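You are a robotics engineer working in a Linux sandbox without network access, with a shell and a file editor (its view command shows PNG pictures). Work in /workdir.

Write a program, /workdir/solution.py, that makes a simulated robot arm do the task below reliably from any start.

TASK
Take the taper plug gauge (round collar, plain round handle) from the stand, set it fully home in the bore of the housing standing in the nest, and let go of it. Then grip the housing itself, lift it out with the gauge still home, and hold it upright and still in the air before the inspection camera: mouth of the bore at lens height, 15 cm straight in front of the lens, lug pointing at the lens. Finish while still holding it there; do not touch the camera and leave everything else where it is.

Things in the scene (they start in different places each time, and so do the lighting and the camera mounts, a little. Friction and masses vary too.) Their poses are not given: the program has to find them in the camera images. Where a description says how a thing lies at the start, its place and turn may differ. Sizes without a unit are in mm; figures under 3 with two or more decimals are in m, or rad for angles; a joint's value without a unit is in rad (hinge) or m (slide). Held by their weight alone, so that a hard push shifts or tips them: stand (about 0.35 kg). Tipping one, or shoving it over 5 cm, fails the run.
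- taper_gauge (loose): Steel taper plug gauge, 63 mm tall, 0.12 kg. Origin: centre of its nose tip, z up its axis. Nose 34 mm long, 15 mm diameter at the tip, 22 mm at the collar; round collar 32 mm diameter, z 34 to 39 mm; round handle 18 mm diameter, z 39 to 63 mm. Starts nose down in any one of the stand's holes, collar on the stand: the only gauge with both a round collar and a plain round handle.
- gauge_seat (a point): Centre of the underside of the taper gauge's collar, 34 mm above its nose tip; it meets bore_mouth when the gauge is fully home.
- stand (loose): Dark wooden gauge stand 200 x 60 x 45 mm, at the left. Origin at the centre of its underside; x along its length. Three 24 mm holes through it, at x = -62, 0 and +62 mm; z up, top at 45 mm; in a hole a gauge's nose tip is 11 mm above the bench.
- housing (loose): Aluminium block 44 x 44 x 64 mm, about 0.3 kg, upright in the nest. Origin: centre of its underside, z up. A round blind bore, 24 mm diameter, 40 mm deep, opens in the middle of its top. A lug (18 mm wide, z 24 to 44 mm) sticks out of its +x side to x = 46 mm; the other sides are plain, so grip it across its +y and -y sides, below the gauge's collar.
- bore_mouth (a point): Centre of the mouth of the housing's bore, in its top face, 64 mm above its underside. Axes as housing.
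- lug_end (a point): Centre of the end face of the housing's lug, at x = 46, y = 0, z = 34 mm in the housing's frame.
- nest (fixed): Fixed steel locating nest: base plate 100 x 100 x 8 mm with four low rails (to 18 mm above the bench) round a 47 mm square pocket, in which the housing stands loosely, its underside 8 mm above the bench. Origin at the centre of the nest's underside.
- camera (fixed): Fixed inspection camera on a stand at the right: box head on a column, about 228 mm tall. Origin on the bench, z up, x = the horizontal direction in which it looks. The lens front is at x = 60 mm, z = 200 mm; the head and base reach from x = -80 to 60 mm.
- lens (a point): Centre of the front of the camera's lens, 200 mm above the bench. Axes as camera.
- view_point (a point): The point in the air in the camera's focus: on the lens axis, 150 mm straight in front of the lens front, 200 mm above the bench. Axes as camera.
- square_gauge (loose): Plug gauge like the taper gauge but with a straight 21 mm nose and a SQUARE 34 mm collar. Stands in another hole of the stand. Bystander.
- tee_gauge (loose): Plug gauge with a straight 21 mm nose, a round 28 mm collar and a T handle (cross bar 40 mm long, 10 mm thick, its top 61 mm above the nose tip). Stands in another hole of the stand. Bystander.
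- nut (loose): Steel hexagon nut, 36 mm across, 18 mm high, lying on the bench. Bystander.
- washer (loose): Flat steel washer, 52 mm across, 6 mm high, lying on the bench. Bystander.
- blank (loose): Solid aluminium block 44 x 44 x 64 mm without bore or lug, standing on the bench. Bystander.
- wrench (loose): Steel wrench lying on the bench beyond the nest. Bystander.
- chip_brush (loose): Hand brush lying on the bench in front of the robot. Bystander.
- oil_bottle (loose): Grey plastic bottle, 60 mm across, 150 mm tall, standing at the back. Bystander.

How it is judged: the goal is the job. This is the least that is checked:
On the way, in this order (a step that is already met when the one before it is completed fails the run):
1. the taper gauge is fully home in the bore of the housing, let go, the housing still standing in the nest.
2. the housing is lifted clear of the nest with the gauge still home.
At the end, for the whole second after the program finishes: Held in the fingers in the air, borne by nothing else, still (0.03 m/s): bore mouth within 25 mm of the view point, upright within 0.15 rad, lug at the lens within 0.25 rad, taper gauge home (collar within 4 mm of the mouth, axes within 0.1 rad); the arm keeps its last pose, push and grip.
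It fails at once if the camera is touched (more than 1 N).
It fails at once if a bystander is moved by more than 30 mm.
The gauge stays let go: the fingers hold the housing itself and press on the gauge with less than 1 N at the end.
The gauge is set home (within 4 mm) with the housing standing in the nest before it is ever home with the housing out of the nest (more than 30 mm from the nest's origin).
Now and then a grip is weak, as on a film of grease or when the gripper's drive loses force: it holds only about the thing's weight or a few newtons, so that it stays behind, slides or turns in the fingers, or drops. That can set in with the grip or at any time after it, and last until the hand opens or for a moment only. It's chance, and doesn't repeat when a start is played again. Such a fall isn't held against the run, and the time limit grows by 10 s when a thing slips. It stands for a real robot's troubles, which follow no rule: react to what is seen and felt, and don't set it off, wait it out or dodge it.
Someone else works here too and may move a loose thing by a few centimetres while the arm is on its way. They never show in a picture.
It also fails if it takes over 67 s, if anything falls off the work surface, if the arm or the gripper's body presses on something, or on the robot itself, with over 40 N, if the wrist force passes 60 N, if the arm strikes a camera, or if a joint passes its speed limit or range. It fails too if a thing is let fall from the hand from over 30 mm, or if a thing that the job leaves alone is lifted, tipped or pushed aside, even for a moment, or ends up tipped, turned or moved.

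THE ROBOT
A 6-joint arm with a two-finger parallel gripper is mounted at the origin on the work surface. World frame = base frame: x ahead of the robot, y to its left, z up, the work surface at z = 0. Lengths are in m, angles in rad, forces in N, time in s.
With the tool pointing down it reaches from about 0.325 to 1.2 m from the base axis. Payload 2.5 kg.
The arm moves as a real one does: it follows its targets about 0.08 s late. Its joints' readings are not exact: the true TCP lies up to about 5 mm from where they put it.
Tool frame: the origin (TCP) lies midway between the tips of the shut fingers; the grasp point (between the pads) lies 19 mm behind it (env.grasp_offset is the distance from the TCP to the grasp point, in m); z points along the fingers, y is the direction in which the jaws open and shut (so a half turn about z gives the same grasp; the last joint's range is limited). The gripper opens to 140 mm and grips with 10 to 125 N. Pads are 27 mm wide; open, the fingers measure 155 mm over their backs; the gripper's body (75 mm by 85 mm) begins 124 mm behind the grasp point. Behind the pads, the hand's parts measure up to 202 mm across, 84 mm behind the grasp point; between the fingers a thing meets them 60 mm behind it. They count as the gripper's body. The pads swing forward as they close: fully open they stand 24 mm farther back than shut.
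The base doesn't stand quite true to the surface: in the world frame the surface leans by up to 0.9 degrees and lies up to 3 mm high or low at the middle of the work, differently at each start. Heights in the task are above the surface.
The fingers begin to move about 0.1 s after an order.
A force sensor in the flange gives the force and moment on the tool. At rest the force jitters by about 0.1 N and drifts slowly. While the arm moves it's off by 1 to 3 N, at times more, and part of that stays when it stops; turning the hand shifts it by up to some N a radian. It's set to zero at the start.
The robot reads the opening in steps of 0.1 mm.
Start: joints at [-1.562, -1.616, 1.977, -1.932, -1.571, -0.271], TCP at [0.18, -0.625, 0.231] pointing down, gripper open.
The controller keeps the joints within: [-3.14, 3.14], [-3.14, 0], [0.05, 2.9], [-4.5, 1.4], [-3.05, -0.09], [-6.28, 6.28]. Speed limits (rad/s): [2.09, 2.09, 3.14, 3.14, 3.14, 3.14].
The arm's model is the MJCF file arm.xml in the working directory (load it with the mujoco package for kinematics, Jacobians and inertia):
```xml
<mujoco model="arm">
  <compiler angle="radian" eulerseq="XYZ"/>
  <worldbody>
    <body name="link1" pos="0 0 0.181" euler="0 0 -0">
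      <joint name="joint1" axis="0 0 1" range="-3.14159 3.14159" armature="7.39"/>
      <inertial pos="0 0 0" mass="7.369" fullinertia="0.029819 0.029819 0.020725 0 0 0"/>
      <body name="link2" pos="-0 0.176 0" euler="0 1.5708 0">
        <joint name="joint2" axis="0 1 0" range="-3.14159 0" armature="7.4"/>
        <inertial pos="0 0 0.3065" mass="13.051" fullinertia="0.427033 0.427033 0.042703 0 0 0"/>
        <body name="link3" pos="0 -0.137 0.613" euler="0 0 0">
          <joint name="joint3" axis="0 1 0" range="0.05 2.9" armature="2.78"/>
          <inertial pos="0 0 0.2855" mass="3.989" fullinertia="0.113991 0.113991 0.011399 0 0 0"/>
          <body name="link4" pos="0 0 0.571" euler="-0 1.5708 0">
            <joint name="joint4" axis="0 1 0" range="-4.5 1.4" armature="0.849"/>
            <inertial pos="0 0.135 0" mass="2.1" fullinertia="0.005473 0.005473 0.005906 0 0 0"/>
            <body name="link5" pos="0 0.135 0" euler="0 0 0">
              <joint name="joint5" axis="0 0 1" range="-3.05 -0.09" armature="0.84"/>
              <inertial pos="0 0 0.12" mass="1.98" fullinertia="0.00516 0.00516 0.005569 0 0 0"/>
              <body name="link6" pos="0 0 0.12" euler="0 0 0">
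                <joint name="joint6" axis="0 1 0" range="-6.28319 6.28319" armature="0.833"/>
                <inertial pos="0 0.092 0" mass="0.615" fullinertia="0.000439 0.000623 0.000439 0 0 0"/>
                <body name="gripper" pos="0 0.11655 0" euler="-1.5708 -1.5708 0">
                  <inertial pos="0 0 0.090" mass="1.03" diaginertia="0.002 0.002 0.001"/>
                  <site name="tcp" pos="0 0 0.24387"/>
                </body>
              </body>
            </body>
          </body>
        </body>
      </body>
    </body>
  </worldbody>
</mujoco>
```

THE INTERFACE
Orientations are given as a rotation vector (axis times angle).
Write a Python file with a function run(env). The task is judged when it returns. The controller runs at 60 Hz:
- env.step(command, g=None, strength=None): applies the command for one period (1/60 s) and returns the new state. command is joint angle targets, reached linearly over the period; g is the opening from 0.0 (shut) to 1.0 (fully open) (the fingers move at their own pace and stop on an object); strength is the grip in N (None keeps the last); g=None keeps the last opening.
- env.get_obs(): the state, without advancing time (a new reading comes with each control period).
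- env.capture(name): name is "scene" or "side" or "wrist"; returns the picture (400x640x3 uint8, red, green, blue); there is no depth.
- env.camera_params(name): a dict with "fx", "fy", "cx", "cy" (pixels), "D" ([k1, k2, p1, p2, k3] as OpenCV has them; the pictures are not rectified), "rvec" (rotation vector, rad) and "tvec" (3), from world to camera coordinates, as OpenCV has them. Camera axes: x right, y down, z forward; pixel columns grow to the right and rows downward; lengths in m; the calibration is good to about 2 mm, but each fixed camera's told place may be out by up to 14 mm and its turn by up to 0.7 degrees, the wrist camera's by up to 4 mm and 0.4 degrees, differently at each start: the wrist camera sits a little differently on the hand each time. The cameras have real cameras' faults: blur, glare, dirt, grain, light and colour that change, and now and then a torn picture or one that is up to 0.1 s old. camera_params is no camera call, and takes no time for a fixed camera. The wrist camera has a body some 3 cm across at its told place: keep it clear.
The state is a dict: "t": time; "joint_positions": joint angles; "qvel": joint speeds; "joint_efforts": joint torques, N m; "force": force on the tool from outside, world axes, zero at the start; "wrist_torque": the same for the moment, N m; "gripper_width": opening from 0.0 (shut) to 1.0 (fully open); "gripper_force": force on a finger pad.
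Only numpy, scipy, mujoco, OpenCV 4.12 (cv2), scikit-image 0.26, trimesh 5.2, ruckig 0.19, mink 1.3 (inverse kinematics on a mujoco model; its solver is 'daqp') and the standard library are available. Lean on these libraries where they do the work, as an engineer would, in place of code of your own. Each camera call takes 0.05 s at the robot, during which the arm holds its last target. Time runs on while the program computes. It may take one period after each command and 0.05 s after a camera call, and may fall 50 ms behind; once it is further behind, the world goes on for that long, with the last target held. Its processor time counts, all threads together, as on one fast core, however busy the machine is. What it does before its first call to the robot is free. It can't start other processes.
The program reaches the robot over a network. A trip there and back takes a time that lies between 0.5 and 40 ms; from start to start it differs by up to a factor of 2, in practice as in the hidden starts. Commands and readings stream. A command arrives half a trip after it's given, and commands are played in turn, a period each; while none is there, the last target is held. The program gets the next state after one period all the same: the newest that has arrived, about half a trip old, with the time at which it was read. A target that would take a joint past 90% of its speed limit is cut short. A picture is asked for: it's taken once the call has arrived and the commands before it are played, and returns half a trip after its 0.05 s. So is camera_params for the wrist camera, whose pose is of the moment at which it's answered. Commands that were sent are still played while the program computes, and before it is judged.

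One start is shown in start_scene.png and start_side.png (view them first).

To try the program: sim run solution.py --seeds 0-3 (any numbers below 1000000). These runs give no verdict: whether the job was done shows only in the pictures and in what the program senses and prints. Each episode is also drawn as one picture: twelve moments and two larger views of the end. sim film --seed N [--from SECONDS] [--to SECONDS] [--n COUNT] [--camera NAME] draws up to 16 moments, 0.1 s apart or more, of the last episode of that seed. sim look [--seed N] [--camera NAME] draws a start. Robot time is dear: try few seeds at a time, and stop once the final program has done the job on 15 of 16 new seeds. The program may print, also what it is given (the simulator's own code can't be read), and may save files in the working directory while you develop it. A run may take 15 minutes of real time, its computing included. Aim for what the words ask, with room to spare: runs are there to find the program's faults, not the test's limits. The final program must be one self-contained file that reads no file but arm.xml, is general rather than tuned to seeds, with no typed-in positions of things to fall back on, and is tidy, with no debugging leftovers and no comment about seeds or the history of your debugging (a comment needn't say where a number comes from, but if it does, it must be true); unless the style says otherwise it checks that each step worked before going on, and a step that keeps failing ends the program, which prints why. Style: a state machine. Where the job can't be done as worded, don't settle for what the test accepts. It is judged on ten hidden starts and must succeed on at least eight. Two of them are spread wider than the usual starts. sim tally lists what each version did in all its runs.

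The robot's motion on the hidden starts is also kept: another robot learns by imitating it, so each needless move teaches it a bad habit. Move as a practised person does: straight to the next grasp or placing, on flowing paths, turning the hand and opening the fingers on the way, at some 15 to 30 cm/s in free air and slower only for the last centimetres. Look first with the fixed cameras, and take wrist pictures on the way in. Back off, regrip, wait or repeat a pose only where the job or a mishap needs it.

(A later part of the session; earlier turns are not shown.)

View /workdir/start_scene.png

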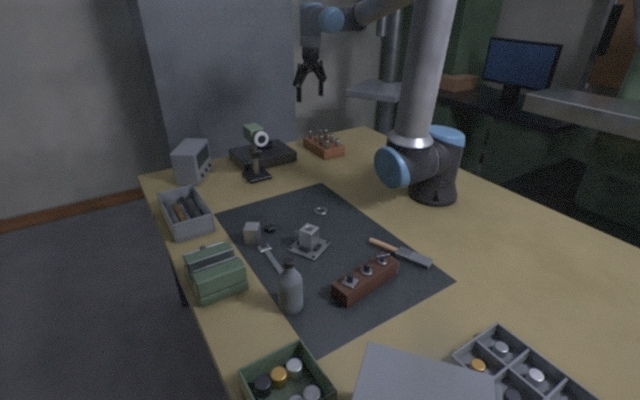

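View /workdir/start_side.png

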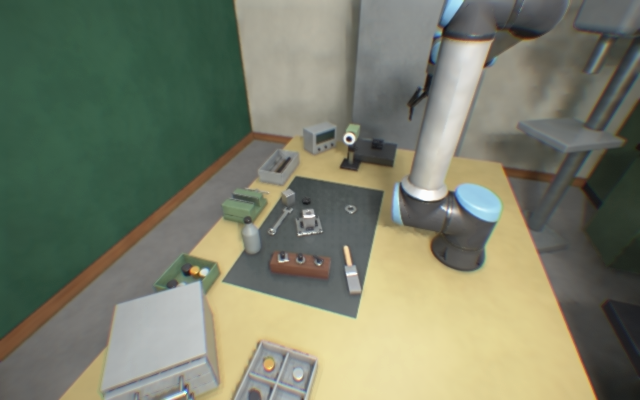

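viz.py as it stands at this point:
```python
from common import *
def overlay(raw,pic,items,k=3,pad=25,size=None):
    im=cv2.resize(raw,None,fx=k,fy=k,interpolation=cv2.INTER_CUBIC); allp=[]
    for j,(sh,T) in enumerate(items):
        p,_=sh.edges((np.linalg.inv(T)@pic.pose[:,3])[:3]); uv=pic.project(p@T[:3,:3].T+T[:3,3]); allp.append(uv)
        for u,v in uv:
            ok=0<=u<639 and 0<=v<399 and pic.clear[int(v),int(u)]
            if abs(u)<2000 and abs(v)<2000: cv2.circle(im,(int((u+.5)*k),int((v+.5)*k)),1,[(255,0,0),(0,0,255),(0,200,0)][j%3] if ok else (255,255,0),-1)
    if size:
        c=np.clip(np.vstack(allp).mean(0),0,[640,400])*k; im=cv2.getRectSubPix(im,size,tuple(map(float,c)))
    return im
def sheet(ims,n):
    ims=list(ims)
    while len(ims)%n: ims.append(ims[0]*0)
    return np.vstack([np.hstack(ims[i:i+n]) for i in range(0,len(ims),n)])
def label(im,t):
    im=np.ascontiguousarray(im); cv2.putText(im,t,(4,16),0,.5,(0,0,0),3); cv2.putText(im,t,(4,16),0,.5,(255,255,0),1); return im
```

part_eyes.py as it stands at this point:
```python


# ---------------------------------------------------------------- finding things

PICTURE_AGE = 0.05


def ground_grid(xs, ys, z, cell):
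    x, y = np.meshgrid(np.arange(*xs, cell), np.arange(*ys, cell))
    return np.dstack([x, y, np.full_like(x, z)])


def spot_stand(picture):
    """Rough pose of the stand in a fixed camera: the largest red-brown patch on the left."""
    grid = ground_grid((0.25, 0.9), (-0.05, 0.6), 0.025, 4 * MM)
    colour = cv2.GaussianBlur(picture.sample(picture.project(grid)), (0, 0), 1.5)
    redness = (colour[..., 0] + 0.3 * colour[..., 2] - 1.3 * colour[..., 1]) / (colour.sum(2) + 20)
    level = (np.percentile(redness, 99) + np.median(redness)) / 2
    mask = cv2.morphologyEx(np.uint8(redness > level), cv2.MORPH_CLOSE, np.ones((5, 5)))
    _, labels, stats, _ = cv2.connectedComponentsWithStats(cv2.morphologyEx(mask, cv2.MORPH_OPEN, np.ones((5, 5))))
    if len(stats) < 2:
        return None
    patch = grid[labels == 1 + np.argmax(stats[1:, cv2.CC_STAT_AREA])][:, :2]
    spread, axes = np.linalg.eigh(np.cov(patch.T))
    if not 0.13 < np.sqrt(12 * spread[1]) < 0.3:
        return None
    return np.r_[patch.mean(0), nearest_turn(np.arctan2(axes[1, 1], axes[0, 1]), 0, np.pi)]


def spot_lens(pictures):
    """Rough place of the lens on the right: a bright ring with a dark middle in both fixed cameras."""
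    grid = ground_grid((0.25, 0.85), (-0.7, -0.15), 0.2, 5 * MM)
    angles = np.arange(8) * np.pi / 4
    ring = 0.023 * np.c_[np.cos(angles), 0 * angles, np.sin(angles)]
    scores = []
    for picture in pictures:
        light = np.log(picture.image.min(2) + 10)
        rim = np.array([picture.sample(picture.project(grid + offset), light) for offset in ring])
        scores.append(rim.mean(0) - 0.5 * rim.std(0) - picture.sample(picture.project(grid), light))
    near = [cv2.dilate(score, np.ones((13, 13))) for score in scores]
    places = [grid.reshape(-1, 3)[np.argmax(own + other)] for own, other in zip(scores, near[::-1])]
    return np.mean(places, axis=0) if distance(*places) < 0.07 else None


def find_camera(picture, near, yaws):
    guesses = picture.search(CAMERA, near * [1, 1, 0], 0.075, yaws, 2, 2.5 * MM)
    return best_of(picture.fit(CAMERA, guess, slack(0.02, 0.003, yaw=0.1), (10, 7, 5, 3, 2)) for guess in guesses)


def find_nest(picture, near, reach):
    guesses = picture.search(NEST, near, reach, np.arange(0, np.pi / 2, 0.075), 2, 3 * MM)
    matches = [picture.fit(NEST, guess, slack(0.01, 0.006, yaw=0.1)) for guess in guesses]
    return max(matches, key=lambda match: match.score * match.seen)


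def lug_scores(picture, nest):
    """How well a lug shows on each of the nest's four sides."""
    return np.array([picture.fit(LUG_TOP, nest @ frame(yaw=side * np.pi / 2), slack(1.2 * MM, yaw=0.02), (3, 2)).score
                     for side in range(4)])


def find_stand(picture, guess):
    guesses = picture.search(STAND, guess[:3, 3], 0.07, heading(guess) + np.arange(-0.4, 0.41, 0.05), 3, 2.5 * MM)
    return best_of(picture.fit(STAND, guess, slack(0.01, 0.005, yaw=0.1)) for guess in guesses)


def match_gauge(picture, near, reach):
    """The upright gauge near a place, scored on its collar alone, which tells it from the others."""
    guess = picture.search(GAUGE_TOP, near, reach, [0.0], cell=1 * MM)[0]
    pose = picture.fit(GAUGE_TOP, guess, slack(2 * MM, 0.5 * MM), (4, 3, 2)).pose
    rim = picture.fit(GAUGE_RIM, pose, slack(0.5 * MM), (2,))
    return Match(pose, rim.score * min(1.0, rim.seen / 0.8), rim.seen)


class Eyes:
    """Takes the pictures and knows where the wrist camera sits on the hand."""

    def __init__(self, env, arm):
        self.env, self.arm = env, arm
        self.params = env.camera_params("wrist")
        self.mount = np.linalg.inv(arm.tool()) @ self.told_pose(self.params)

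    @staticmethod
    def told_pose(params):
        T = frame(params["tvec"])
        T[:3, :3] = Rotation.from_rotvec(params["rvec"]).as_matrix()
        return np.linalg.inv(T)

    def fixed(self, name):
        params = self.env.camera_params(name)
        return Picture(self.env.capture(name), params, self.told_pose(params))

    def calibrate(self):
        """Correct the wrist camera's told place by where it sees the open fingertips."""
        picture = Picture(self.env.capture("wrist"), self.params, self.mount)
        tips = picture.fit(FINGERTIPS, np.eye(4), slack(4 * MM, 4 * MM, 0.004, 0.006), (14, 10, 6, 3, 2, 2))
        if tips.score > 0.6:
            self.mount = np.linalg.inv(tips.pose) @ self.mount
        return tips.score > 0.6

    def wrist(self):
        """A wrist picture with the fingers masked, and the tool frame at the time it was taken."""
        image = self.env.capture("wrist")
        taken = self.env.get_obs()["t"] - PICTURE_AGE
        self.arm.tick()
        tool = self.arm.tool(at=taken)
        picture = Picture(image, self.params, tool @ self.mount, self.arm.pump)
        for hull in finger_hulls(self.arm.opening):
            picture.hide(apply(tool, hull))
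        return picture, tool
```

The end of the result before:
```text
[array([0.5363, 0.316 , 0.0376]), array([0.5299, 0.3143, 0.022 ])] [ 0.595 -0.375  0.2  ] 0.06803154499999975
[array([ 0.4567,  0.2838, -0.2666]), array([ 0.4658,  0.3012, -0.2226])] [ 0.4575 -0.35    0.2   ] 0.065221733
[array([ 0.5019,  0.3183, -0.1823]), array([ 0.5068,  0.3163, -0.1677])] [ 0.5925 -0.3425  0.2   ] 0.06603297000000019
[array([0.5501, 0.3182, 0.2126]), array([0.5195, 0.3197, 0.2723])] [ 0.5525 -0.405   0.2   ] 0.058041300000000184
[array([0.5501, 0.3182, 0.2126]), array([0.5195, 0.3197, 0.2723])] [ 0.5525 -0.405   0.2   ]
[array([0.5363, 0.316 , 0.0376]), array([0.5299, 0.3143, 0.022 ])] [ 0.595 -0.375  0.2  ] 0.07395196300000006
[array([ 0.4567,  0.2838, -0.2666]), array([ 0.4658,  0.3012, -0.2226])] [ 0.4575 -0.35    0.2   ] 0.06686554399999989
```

```bash
cd /workdir; sed -i 's/(-0.05, 0.6), 0.025/(-0.05, 0.6), 0.012/; s/np.ones((13, 13))/np.ones((21, 21))/; s/distance(\*places) < 0.07/distance(*places) < 0.1/; s/near \* \[1, 1, 0\], 0.075/near * [1, 1, 0], 0.09/' part_eyes.py; cat part_vision.py part_arm.py part_eyes.py probe2_tail.py > probe2.py; sim run probe2.py --seeds 4-7
```

```text
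seed 4: ran (16.47 s)
  peaks (forces smoothed over 0.04 s; joint_speed as a share of its limit): {'wrist_N': 10.75, 'joint_speed': 0.25}
  printed:
    True
    [ 0.56039448  0.34127269 -0.16913241] [ 0.5625 -0.355   0.2   ] 0.2417
    cam 2.0583 [ 0.49925554 -0.45094515  0.30153327] [ 0.57549904 -0.18134947  0.19759332] 1.5455076702464494 (np.float64(0.5696622663018963), np.float64(1.0))
    cam 2.525 [ 0.53800745 -0.35213982  0.29764126] [ 0.56956761 -0.18968264  0.18947276] 1.5272699052457994 (np.float64(0.5005898842690111), np.float64(1.0))
    nest [0.56305036 0.01374288 0.0710993 ] (np.float64(0.8485500877801602), np.float64(1.0)) [0.19016161 0.0236765  0.23730956 0.69650607]
    stand [ 0.56733142  0.35905373 -0.00589979] (np.float64(0.5233359546293653), np.float64(1.0)) [np.float64(0.840518063861345), np.float64(0.43117576715895317), np.float64(0.3688525747237297)] [0.5069536  0.37199835 0.0390865 ] 5.0167
    gauge [0.50649694 0.3542385  0.03903491] (np.float64(0.8363370428943969), np.float64(1.0)) [0.5052085  0.35414656 0.03392536]
    touch True vision 0.06803491422974944 felt 0.073575486285863 diff 5.540572056113552 [-0.0043954  -0.44749725  0.36335308]
    nest [0.56304092 0.0122933  0.06862413] (np.float64(0.9042409771579119), np.float64(1.0))
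    touch True vision 0.06862413165652859 felt 0.07185536517377211 diff 3.231233517243526 [ 0.42902983 -0.5317532   0.56173513]
seed 5: ran (16.58 s)
  peaks (forces smoothed over 0.04 s; joint_speed as a share of its limit): {'wrist_N': 13.65, 'joint_speed': 0.32}
  printed:
    True
    [ 0.55012671  0.28870481 -0.11095191] [ 0.58  -0.425  0.2  ] 0.2417
    cam 2.0417 [ 0.51467434 -0.51426717  0.30154516] [ 0.54718946 -0.27849039  0.19538328] 1.7515408867207847 (np.float64(0.44774211067615555), np.float64(0.9481481481481482))
    cam 2.475 [ 0.55249796 -0.41730504  0.29727071] [ 0.54242177 -0.27525564  0.19072823] 1.7681099557729971 (np.float64(0.3856049668333854), np.float64(0.9114583333333334))
    nest [0.49371022 0.10815657 0.07280799] (np.float64(0.8711137068401686), np.float64(0.8669724770642202)) [0.         0.         0.05888984 0.68079346]
    stand [5.44786001e-01 2.96908241e-01 1.97938000e-04] (np.float64(0.442006937695255), np.float64(1.0)) [np.float64(0.19906926246500806), np.float64(0.821341414094458), np.float64(0.25775519515321954)] [0.54502332 0.29715213 0.0451822 ] 5.0083
    gauge [0.54513669 0.29613631 0.04512899] (np.float64(0.571753129227071), np.float64(1.0)) [0.54282791 0.29633767 0.03621578]
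    touch True vision 0.07412898947601429 felt 0.07455066730293472 diff 0.4216778269204302 [0.62076522 0.42673704 1.11190442]
    nest [0.49237944 0.10785759 0.06743739] (np.float64(0.8835760551491759), np.float64(1.0))
    touch True vision 0.06743739228222906 felt 0.0700264232784725 diff 2.589030996243441 [0.46299775 0.09415505 1.03084816]
seed 6: ran (16.43 s)
  peaks (forces smoothed over 0.04 s; joint_speed as a share of its limit): {'wrist_N': 12.41, 'joint_speed': 0.33}
  printed:
    True
    [ 0.53115281  0.26952661 -0.00793992] [ 0.57 -0.44  0.2 ] 0.2417
    cam 1.9583 [ 0.50393037 -0.5282749   0.30119122] [ 0.58145009 -0.27920841  0.1962727 ] 1.4451307243380709 (np.float64(0.43527180336794247), np.float64(1.0))
    cam 2.4083 [ 0.54123395 -0.4415671   0.29847307] [ 0.58416864 -0.28013208  0.19346401] 1.4208103030599528 (np.float64(0.40758720222916817), np.float64(1.0))
    nest [ 0.41678671 -0.05341102  0.0767763 ] (np.float64(0.8413075204690573), np.float64(1.0)) [0.09789381 0.05381015 0.02443091 0.59259509]
    stand [ 0.5269057   0.2716286  -0.00523185] (np.float64(0.528690827125597), np.float64(1.0)) [np.float64(0.49427705775116987), np.float64(0.8276555505495635), np.float64(0.303263098345564)] [0.52734672 0.27080214 0.03975798] 5.0083
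    gauge [0.52793484 0.26905559 0.03969561] (np.float64(0.8581201781786056), np.float64(1.0)) [0.5268545  0.26894284 0.03569581]
    touch True vision 0.06869560955395844 felt 0.07444220266199739 diff 5.746593108038947 [0.22916493 0.16992855 0.99157883]
    nest [ 0.41643103 -0.05365965  0.07093877] (np.float64(0.8915764501981879), np.float64(1.0))
    touch True vision 0.07093876551303896 felt 0.07300061632345994 diff 2.0618508104209843 [0.63630295 0.26051198 0.97757128]
seed 7: ran (16.82 s)
  peaks (forces smoothed over 0.04 s; joint_speed as a share of its limit): {'wrist_N': 13.26, 'joint_speed': 0.31}
  printed:
    True
    [ 0.45195025  0.36871217 -0.13354969] [ 0.465 -0.315  0.2  ] 0.2667
    cam 1.8667 [ 0.40635517 -0.41942895  0.30017319] [ 0.45991614 -0.17058261  0.19369357] 1.5997129092803781 (np.float64(0.43183727213838236), np.float64(1.0))
    cam 2.3333 [ 0.43899001 -0.31873774  0.29840268] [ 0.45919351 -0.17088569  0.19326398] 1.6030364265631887 (np.float64(0.44624333636861574), np.float64(1.0))
    nest [ 0.45195947 -0.02905534  0.06881044] (np.float64(0.8217859189014971), np.float64(1.0)) [0.31449443 0.10306856 0.02346192 0.5698698 ]
    stand [0.45658846 0.36203557 0.00116479] (np.float64(0.5972877351704031), np.float64(1.0)) [np.float64(0.4518916213925081), np.float64(0.40409755257567087), np.float64(0.8195758844006399)] [0.51866584 0.35462669 0.04614424] 4.8083
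    gauge [0.51888541 0.35507669 0.04605767] (np.float64(0.7842599013241992), np.float64(1.0)) [0.51744238 0.35521765 0.04093903]
    touch True vision 0.0750576663890617 felt 0.0773731773395965 diff 2.3155109505348106 [ 0.31794942 -0.25749622  0.44727218]
    nest [ 0.45388564 -0.02736677  0.0685278 ] (np.float64(0.8308102898735309), np.float64(0.9516129032258065))
    touch True vision 0.06852780442955148 felt 0.07018839501011773 diff 1.6605905805662513 [ 0.1081957  -0.36449301  0.75692402]
seed 4 drawn, picture: /workdir/pics/film_10_4.png
seed 5 drawn, picture: /workdir/pics/film_10_5.png
seed 6 drawn, picture: /workdir/pics/film_10_6.png
seed 7 drawn, picture: /workdir/pics/film_10_7.png
4 run
```

```bash
cd /workdir; cat > t3.py <<'E'
from viz import *; import glob
exec(open('part_vision.py').read()+open('part_arm.py').read()+open('part_eyes.py').read())
import matplotlib
E
python -c "import matplotlib" ; cat > t3.py <<'E'
from viz import *; import glob
exec(open('part_vision.py').read()+open('part_arm.py').read()+open('part_eyes.py').read())
ims=[]
for f in sorted(glob.glob('data/p2_*')):
    sh,log,p,mount=pickle.load(open(f,'rb')); print(f,[(round(s[2],3),round(s[3]['t']-s[2],3)) for s in sh])
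    ims+= [sh[k][1] for k in (3,6,7)]
save('t.png',sheet(ims,3))
ts=np.array([l[2]['t'] for l in log]); P=np.array([fk(l[2]['joint_positions'])[:3,3] for l in log]); F=np.array([l[2]['force'] for l in log])
for i in range(90,330,3): print(round(ts[i],3),P[i],np.linalg.norm(P[i+1]-P[i-1])/(ts[i+1]-ts[i-1]+1e-9),F[i])
W=[(round(l[2]['t'],2),round(l[2]['gripper_width']*140,1),round(l[2]['gripper_force'],1)) for l in log if l[1]==0][:50:2]; print(W)
E
python t3.py
```

View /workdir/t.png

```text
data/p2_451_368.pkl [(0.017, 0.083), (0.1, 0.083), (0.183, 0.083), (1.683, 0.083), (2.117, 0.083), (3.183, 0.092), (4.558, 0.083), (5.958, 0.083), (6.925, 0.083), (11.642, 0.083), (12.875, 0.083)]
data/p2_531_269.pkl [(0.017, 0.075), (0.092, 0.075), (0.167, 0.075), (1.775, 0.083), (2.208, 0.083), (3.708, 0.083), (4.742, 0.083), (6.142, 0.083), (7.092, 0.083), (11.275, 0.083), (12.542, 0.083)]
data/p2_550_288.pkl [(0.017, 0.075), (0.092, 0.075), (0.167, 0.075), (1.825, 0.083), (2.292, 0.083), (3.708, 0.083), (4.792, 0.083), (6.125, 0.083), (7.075, 0.083), (11.475, 0.083), (12.742, 0.083)]
data/p2_560_341.pkl [(0.017, 0.075), (0.092, 0.075), (0.167, 0.075), (1.858, 0.083), (2.308, 0.083), (3.492, 0.083), (4.775, 0.075), (6.233, 0.075), (7.258, 0.075), (11.467, 0.075), (12.708, 0.075)]
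1.758 [ 0.469  -0.4731  0.2958] 0.2857848133495501 [ 2.9317 -2.7324 -1.1984]
1.808 [ 0.4812 -0.4656  0.2983] 0.294355105938816 [ 3.268  -1.2046 -0.0013]
1.858 [ 0.4931 -0.4569  0.3006] 0.26491506484834487 [ 4.2485 -1.3276  1.0512]
1.992 [ 0.5132 -0.4366  0.3037] 0.07051495802836975 [ 3.223 -0.049  0.802]
2.042 [ 0.5165 -0.4319  0.3038] 0.18674303180605056 [ 0.0729 -5.5331  0.5363]
2.092 [ 0.5225 -0.4215  0.3038] 0.27555193163839553 [ 1.955  -3.5451  1.2461]
2.142 [ 0.5282 -0.408   0.3034] 0.30259067596493333 [2.3878 0.7417 0.7545]
2.192 [ 0.5326 -0.3936  0.3025] 0.3016410503238358 [ 3.1766 -1.6393  0.9995]
2.242 [ 0.5354 -0.379   0.3011] 0.2942446173634119 [ 2.5034 -1.4368  0.3144]
2.292 [ 0.537  -0.3647  0.2993] 0.28586196878838555 [ 2.6557 -0.0405  0.1874]
2.425 [ 0.5389 -0.3348  0.2953] 0.07748600891569571 [ 2.4735  2.1044 -0.3603]
2.475 [ 0.5392 -0.3312  0.2948] 0.12381517064970113 [ 2.0753 -6.6206  1.0232]
2.525 [ 0.5398 -0.322   0.2933] 0.2327710723769218 [ 1.7958 -3.662   0.8677]
2.575 [ 0.5406 -0.3092  0.2915] 0.27135438346208335 [ 2.46   -1.951  -0.0983]
2.625 [ 0.5414 -0.2955  0.2895] 0.2797146736263549 [ 2.1261 -1.5003  1.1621]
2.675 [ 0.5423 -0.2816  0.2876] 0.280529278534734 [ 2.9358 -1.1135  1.2821]
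2.725 [ 0.5431 -0.2678  0.2856] 0.2804446475558586 [ 2.1071 -0.562   0.3142]
2.775 [ 0.544  -0.2539  0.2837] 0.2798265398080198 [ 1.2852 -1.4736  0.9215]
2.825 [ 0.5448 -0.24    0.2817] 0.2794882863716317 [ 2.4219 -1.1207  0.7828]
2.875 [ 0.5457 -0.2262  0.2798] 0.27978187514238073 [ 1.8089 -0.8483 -0.8775]
2.925 [ 0.5465 -0.2123  0.2778] 0.27935891218158315 [2.9185 0.4186 1.9403]
2.975 [ 0.5474 -0.1985  0.2759] 0.27949297686357455 [ 2.5518  1.1349 -0.5882]
3.025 [ 0.5482 -0.1847  0.2739] 0.2793517422080481 [ 1.9668 -1.0434 -0.5467]
3.075 [ 0.5491 -0.1708  0.272 ] 0.27930703728314105 [ 2.4303 -0.9629 -0.4222]
3.125 [ 0.5499 -0.157   0.27  ] 0.27931798633932264 [2.4271 0.4075 0.8714]
3.175 [ 0.5508 -0.1432  0.2681] 0.27821275950939145 [ 3.0969 -1.3373  1.522 ]
3.225 [ 0.5516 -0.1293  0.2662] 0.28011179715237955 [ 4.0152 -0.496  -0.3645]
3.275 [ 0.5525 -0.1155  0.2642] 0.2795677719573308 [ 4.1196 -1.2263  0.369 ]
3.325 [ 0.5533 -0.1017  0.2622] 0.27938506140343955 [ 4.067  -2.0597  1.0411]
3.375 [ 0.5542 -0.0878  0.2602] 0.27970133747261744 [ 4.0204 -0.0019  0.7464]
3.425 [ 0.555  -0.074   0.2583] 0.27915183795909526 [ 5.4095 -2.1736 -0.674 ]
3.475 [ 0.5558 -0.0602  0.2563] 0.2793519070661981 [ 3.2186 -1.5653 -0.6357]
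3.608 [ 0.5574 -0.0306  0.252 ] 0.0769904010061646 [ 3.1266  3.6505 -0.2814]
3.658 [ 0.5577 -0.0268  0.2516] 0.12809030577987002 [ 2.0499 -5.2723 -0.5053]
3.708 [ 0.5585 -0.0175  0.2503] 0.23354632528466537 [ 2.6555 -2.7007  1.3643]
3.758 [ 0.5593 -0.0048  0.2485] 0.2707868974162685 [ 2.5614 -1.0871  0.516 ]
3.808 [0.5601 0.0089 0.2466] 0.2797291977008333 [ 2.3055 -2.1327  0.2261]
3.858 [0.561  0.0227 0.2446] 0.2809871442137468 [ 2.1979 -1.5802  0.4412]
3.908 [0.5618 0.0366 0.2426] 0.2809901432122167 [ 1.3171 -1.8455 -1.3096]
3.958 [0.5626 0.0505 0.2406] 0.280479070814299 [ 1.9404 -2.0039 -1.2613]
4.008 [0.5635 0.0643 0.2387] 0.28067208469623217 [ 2.5554 -1.9588 -1.4576]
4.058 [0.5643 0.0782 0.2368] 0.2804486247631232 [ 1.8146 -1.1686 -1.1804]
4.108 [0.5652 0.092  0.2348] 0.28015630796765423 [ 2.6366 -1.2531 -1.2107]
4.158 [0.566  0.1059 0.2328] 0.28024480274955604 [ 1.8165 -3.2674 -0.2611]
4.208 [0.5668 0.1197 0.2309] 0.2800388260004841 [ 3.3422 -1.5867 -0.3825]
4.258 [0.5677 0.1335 0.2289] 0.2804913868968529 [ 2.8944 -1.6555 -1.848 ]
4.308 [0.5685 0.1474 0.227 ] 0.28051463788449976 [ 2.3139 -1.8551 -1.498 ]
4.358 [0.5694 0.1612 0.225 ] 0.280153674079366 [ 2.7089 -0.584  -0.996 ]
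4.408 [0.5702 0.175  0.2231] 0.2802296434844051 [ 2.4069 -2.2002  0.8289]
4.458 [0.5711 0.1889 0.2211] 0.2801072901905265 [ 2.5809 -1.7995 -0.8155]
4.508 [0.5719 0.2027 0.2192] 0.28023549647747553 [ 3.7613 -0.9275 -0.4079]
4.558 [0.5728 0.2165 0.2172] 0.2801716741600629 [ 2.4626  0.7958 -1.5139]
4.608 [0.5736 0.2304 0.2152] 0.2803117174846302 [ 3.5625 -1.0472 -0.0486]
4.658 [0.5745 0.2442 0.2133] 0.28024401046446035 [ 4.6913 -0.596  -0.7446]
4.708 [0.5753 0.2581 0.2113] 0.28024124183146987 [ 3.8353 -1.4905 -0.2918]
4.758 [0.5762 0.2719 0.2094] 0.2791471390848129 [ 3.5491 -2.4995  0.9365]
4.883 [0.5777 0.2997 0.2054] 0.08853314178405867 [ 3.2362  2.892  -0.0412]
4.933 [0.5779 0.3036 0.2047] 0.11601286729490938 [ 1.9969 -4.3549  0.6393]
4.983 [0.5785 0.3113 0.2037] 0.17480164356282676 [ 2.2971 -1.5107  0.271 ]
5.033 [0.5791 0.3199 0.2026] 0.16576714861311562 [ 2.5814  0.218  -0.3803]
5.083 [0.5795 0.3273 0.2015] 0.12939508198155425 [ 3.349   2.313  -0.1438]
5.133 [0.5797 0.3326 0.2007] 0.08798673054216997 [ 3.2821  1.0927 -0.0746]
5.183 [0.5797 0.336  0.1999] 0.05589120814244473 [ 3.6421 -0.0379 -0.0999]
5.233 [0.5789 0.338  0.1985] 0.0538852559174088 [ 4.1865 -1.1747 -0.218 ]
5.283 [0.5772 0.3394 0.1961] 0.08745186815630854 [ 3.8726 -0.9305  1.3703]
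5.333 [0.5741 0.341  0.1919] 0.12712533316053576 [ 4.0716 -1.9355  1.0732]
5.383 [0.5698 0.343  0.1862] 0.1732156049228373 [ 2.8118 -1.3463  1.0067]
5.433 [0.5641 0.3457 0.1787] 0.21714670795012705 [ 2.7413 -1.1857 -0.0121]
5.483 [0.5572 0.3489 0.1697] 0.25060487227613537 [ 4.1339 -2.2412 -0.2646]
5.533 [0.5495 0.3524 0.1597] 0.27036690843579975 [ 3.4219 -0.8623 -1.1572]
5.583 [0.5415 0.3561 0.1492] 0.2742370447791527 [3.7618 0.3642 0.9885]
5.633 [0.5336 0.3597 0.1389] 0.26231213614317567 [ 3.5015 -0.2329  0.0416]
5.683 [0.5262 0.363  0.1293] 0.2358206869305025 [ 3.0997 -0.5709  0.1833]
5.733 [0.5198 0.3658 0.121 ] 0.19676749830674733 [ 3.3741 -1.2728  0.2108]
5.783 [0.5147 0.3681 0.1144] 0.15166240762645666 [ 2.0869 -0.9718  0.0335]
5.833 [0.5109 0.3699 0.1095] 0.1058360662668979 [ 1.9829 -1.4794 -0.6986]
5.883 [0.5085 0.371  0.1063] 0.0635023082637416 [ 1.4066 -1.0604 -0.7774]
5.933 [0.5072 0.3716 0.1046] 0.028687610314647005 [ 1.915  -0.8906 -0.7252]
5.983 [0.5068 0.3719 0.104 ] 0.006911135758081729 [ 2.6818 -1.0909 -0.103 ]
6.033 [0.5068 0.372  0.1039] 0.001808278305153722 [ 3.1239 -1.0702 -0.0281]
[(6.83, 55.0, 0.0), (6.86, 55.0, 0.0), (6.89, 55.0, 0.0), (6.92, 55.0, 0.0), (6.96, 50.9, 0.0), (6.99, 43.0, 0.0), (7.03, 34.8, 0.0), (7.06, 26.4, 0.0), (7.09, 18.1, 0.0), (7.12, 9.7, 0.0), (7.16, 1.9, 0.0), (7.19, 0.2, 0.0), (7.22, 0.0, 0.0), (7.26, 0.0, 0.0), (7.37, 0.0, 0.0), (7.4, 0.0, 0.0), (7.43, 0.0, 0.0), (7.47, 0.0, 0.0), (7.5, 0.0, 0.0), (7.53, 0.0, 0.0), (7.57, 0.0, 0.0), (7.6, 0.0, 0.0), (7.63, 0.0, 0.0), (7.67, 0.0, 0.0), (7.7, 0.0, 0.0)]
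Traceback (most recent call last):
  File "<string>", line 1, in <module>
    import matplotlib
ModuleNotFoundError: No module named 'matplotlib'
```

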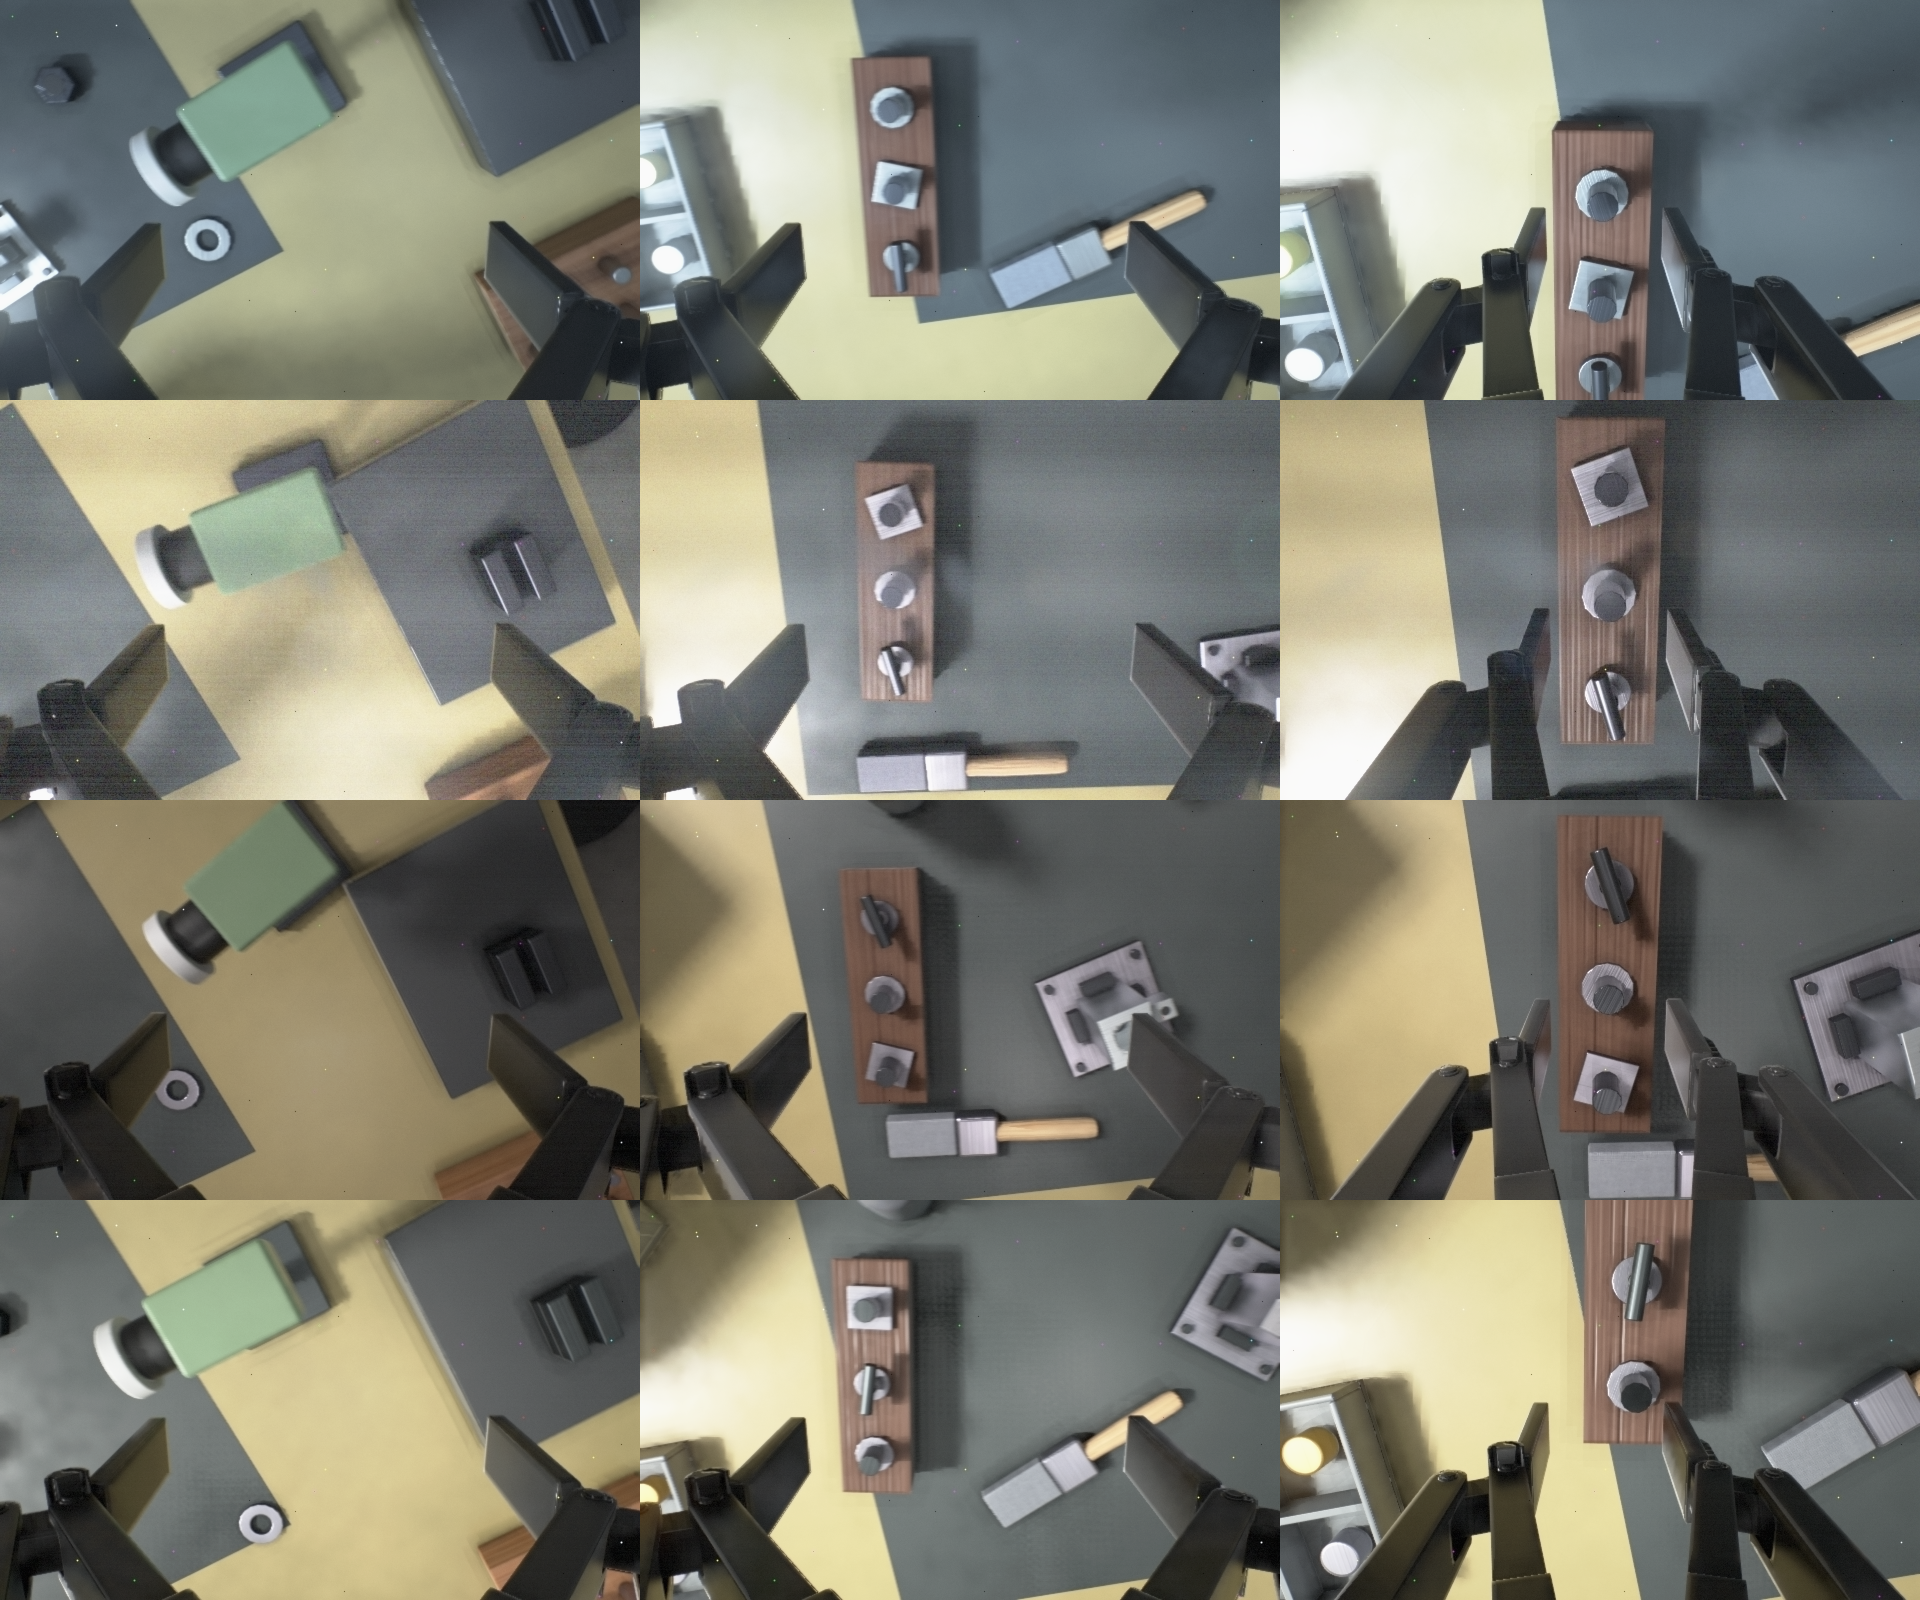

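```bash
cd /workdir; cat > t4.py <<'E'
from viz import *; import glob
exec(open('part_vision.py').read()+open('part_arm.py').read()+open('part_eyes.py').read())
truth={'560':(.5065,.3542,.07358,0,(.563,.0123,.07186)),'550':(.5451,.2961,.07455,1,(.4924,.1079,.07003)),'531':(.5279,.269,.07444,1,(.4164,-.0537,.0730)),'451':(.5189,.3551,.07737,2,(.4539,-.0274,.07019))}
ims=[]
for k,(x,y,z,h,ne) in truth.items():
    sh,log,p,mount=pickle.load(open(glob.glob(f'data/p2_{k}*')[0],'rb'))
    def P(i):
        o=sh[i][3]; T=fk(o['joint_positions']); pic=Picture(sh[i][1],p,T@mount)
        for hh in finger_hulls(o['gripper_width']*.14): pic.hide(apply(T,hh))
        return pic,T
    pic,T=P(7); g=frame((x+.001,y,z-.029)); out=[]
    g=pic.fit(GAUGE_TOP,g,slack(.003)).pose
    for r,zz in((16,5),(9,29)):
        m=pic.fit(Shape(marks=[circle(r,z=zz)],covers=[HANDLE]),g,slack(.005,.03),(3,2,2,2)); d0=distance(pic.pose[:3,3],apply(g,[0,0,zz*MM])); d1=distance(pic.pose[:3,3],apply(m.pose,[0,0,zz*MM])); out.append((round(r*d0/d1,2),round(m.score,2)))
    s=frame(g[:3,3],heading(T))@frame((-HOLES[h]*MM,0,-.045)); m=pic.fit(STAND,s,slack(.005,.01,0,.05)); print(k,out,'stand dz',(m.pose-s)[:3,3]*1e3,m.score)
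    ims.append(overlay(sh[7][1],pic,[(STAND,m.pose),(GAUGE_TOP,g)],3,size=(480,1100)))
    pic,T=P(9); n=frame(ne,heading(T)); n=pic.fit(NEST,n,slack(.003,0,0,.05)).pose;out=[]
    for S in (Shape(marks=rectangle((-50,50),(-50,50),-64),covers=[BLOCK]),Shape(marks=BOLTS,covers=[BLOCK]),HOUSING):
        m=pic.fit(S,n,slack(.005,.01,0,.05),(4,3,2,2)); out.append(((m.pose-n)[:3,3]*1e3,round(m.score,2)))
    print('   ',out)
    for i in (8,10):
        pic=Picture(sh[i][1],p,mount); m=pic.fit(Shape(marks=[line((13.2,-6,0),(13.2,6,0),.4)]),np.eye(4),np.array([.004,0,0,0,0,0])); print('    closed tips dx',m.pose[0,3]*1e3,m.score)
save('t.png',sheet(ims,4))
E
python t4.py
```

View /workdir/t.png

```text
560 [(np.float64(15.58), np.float64(0.86)), (np.float64(8.55), np.float64(0.95))] stand dz [-1.1307 -1.1607 -2.778 ] 0.8096793508414134
    [(array([-0.3496,  0.2287, -3.305 ]), np.float64(0.98)), (array([ 0.0305, -0.197 ,  0.6489]), np.float64(0.67)), (array([ 0.9019,  0.1519, -0.4854]), np.float64(0.65))]
    closed tips dx -0.5013560773883337 0.8746959802816243
    closed tips dx -0.5461849954352674 0.9815776568966955
550 [(np.float64(15.43), np.float64(0.88)), (np.float64(8.73), np.float64(0.64))] stand dz [-0.7356  0.397  -1.5778] 0.6682466166133454
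    [(array([-0.1487,  0.4253, -2.7241]), np.float64(0.95)), (array([-0.1803, -0.1561,  1.0565]), np.float64(0.71)), (array([ 0.4393, -0.4194,  0.3194]), np.float64(0.69))]
    closed tips dx 0.18718024354994708 0.5647068369606816
    closed tips dx -0.6877725170908432 0.9814304877441783
531 [(np.float64(15.56), np.float64(0.88)), (np.float64(8.77), np.float64(0.78))] stand dz [-1.8472 -0.117  -0.2793] 0.766453568843471
    [(array([-0.0533,  0.4368, -2.219 ]), np.float64(0.95)), (array([ 0.3493, -0.3176,  1.1882]), np.float64(0.73)), (array([ 1.3118, -0.2887,  1.2599]), np.float64(0.56))]
    closed tips dx -0.9018470023314248 0.7556171355349431
    closed tips dx -0.6640630931126767 0.9538432838029386
451 [(np.float64(15.59), np.float64(0.89)), (np.float64(8.74), np.float64(0.71))] stand dz [-0.6414  0.5274 -2.5357] 0.7906243030185872
    [(array([-0.369 ,  0.4251, -1.9852]), np.float64(0.89)), (array([-0.2411, -0.6203,  2.2677]), np.float64(0.72)), (array([-0.1222, -0.7253,  0.7489]), np.float64(0.61))]
    closed tips dx -0.7050562376538801 0.8866182722049188
    closed tips dx -0.15492398343811578 0.8259894549859144
```

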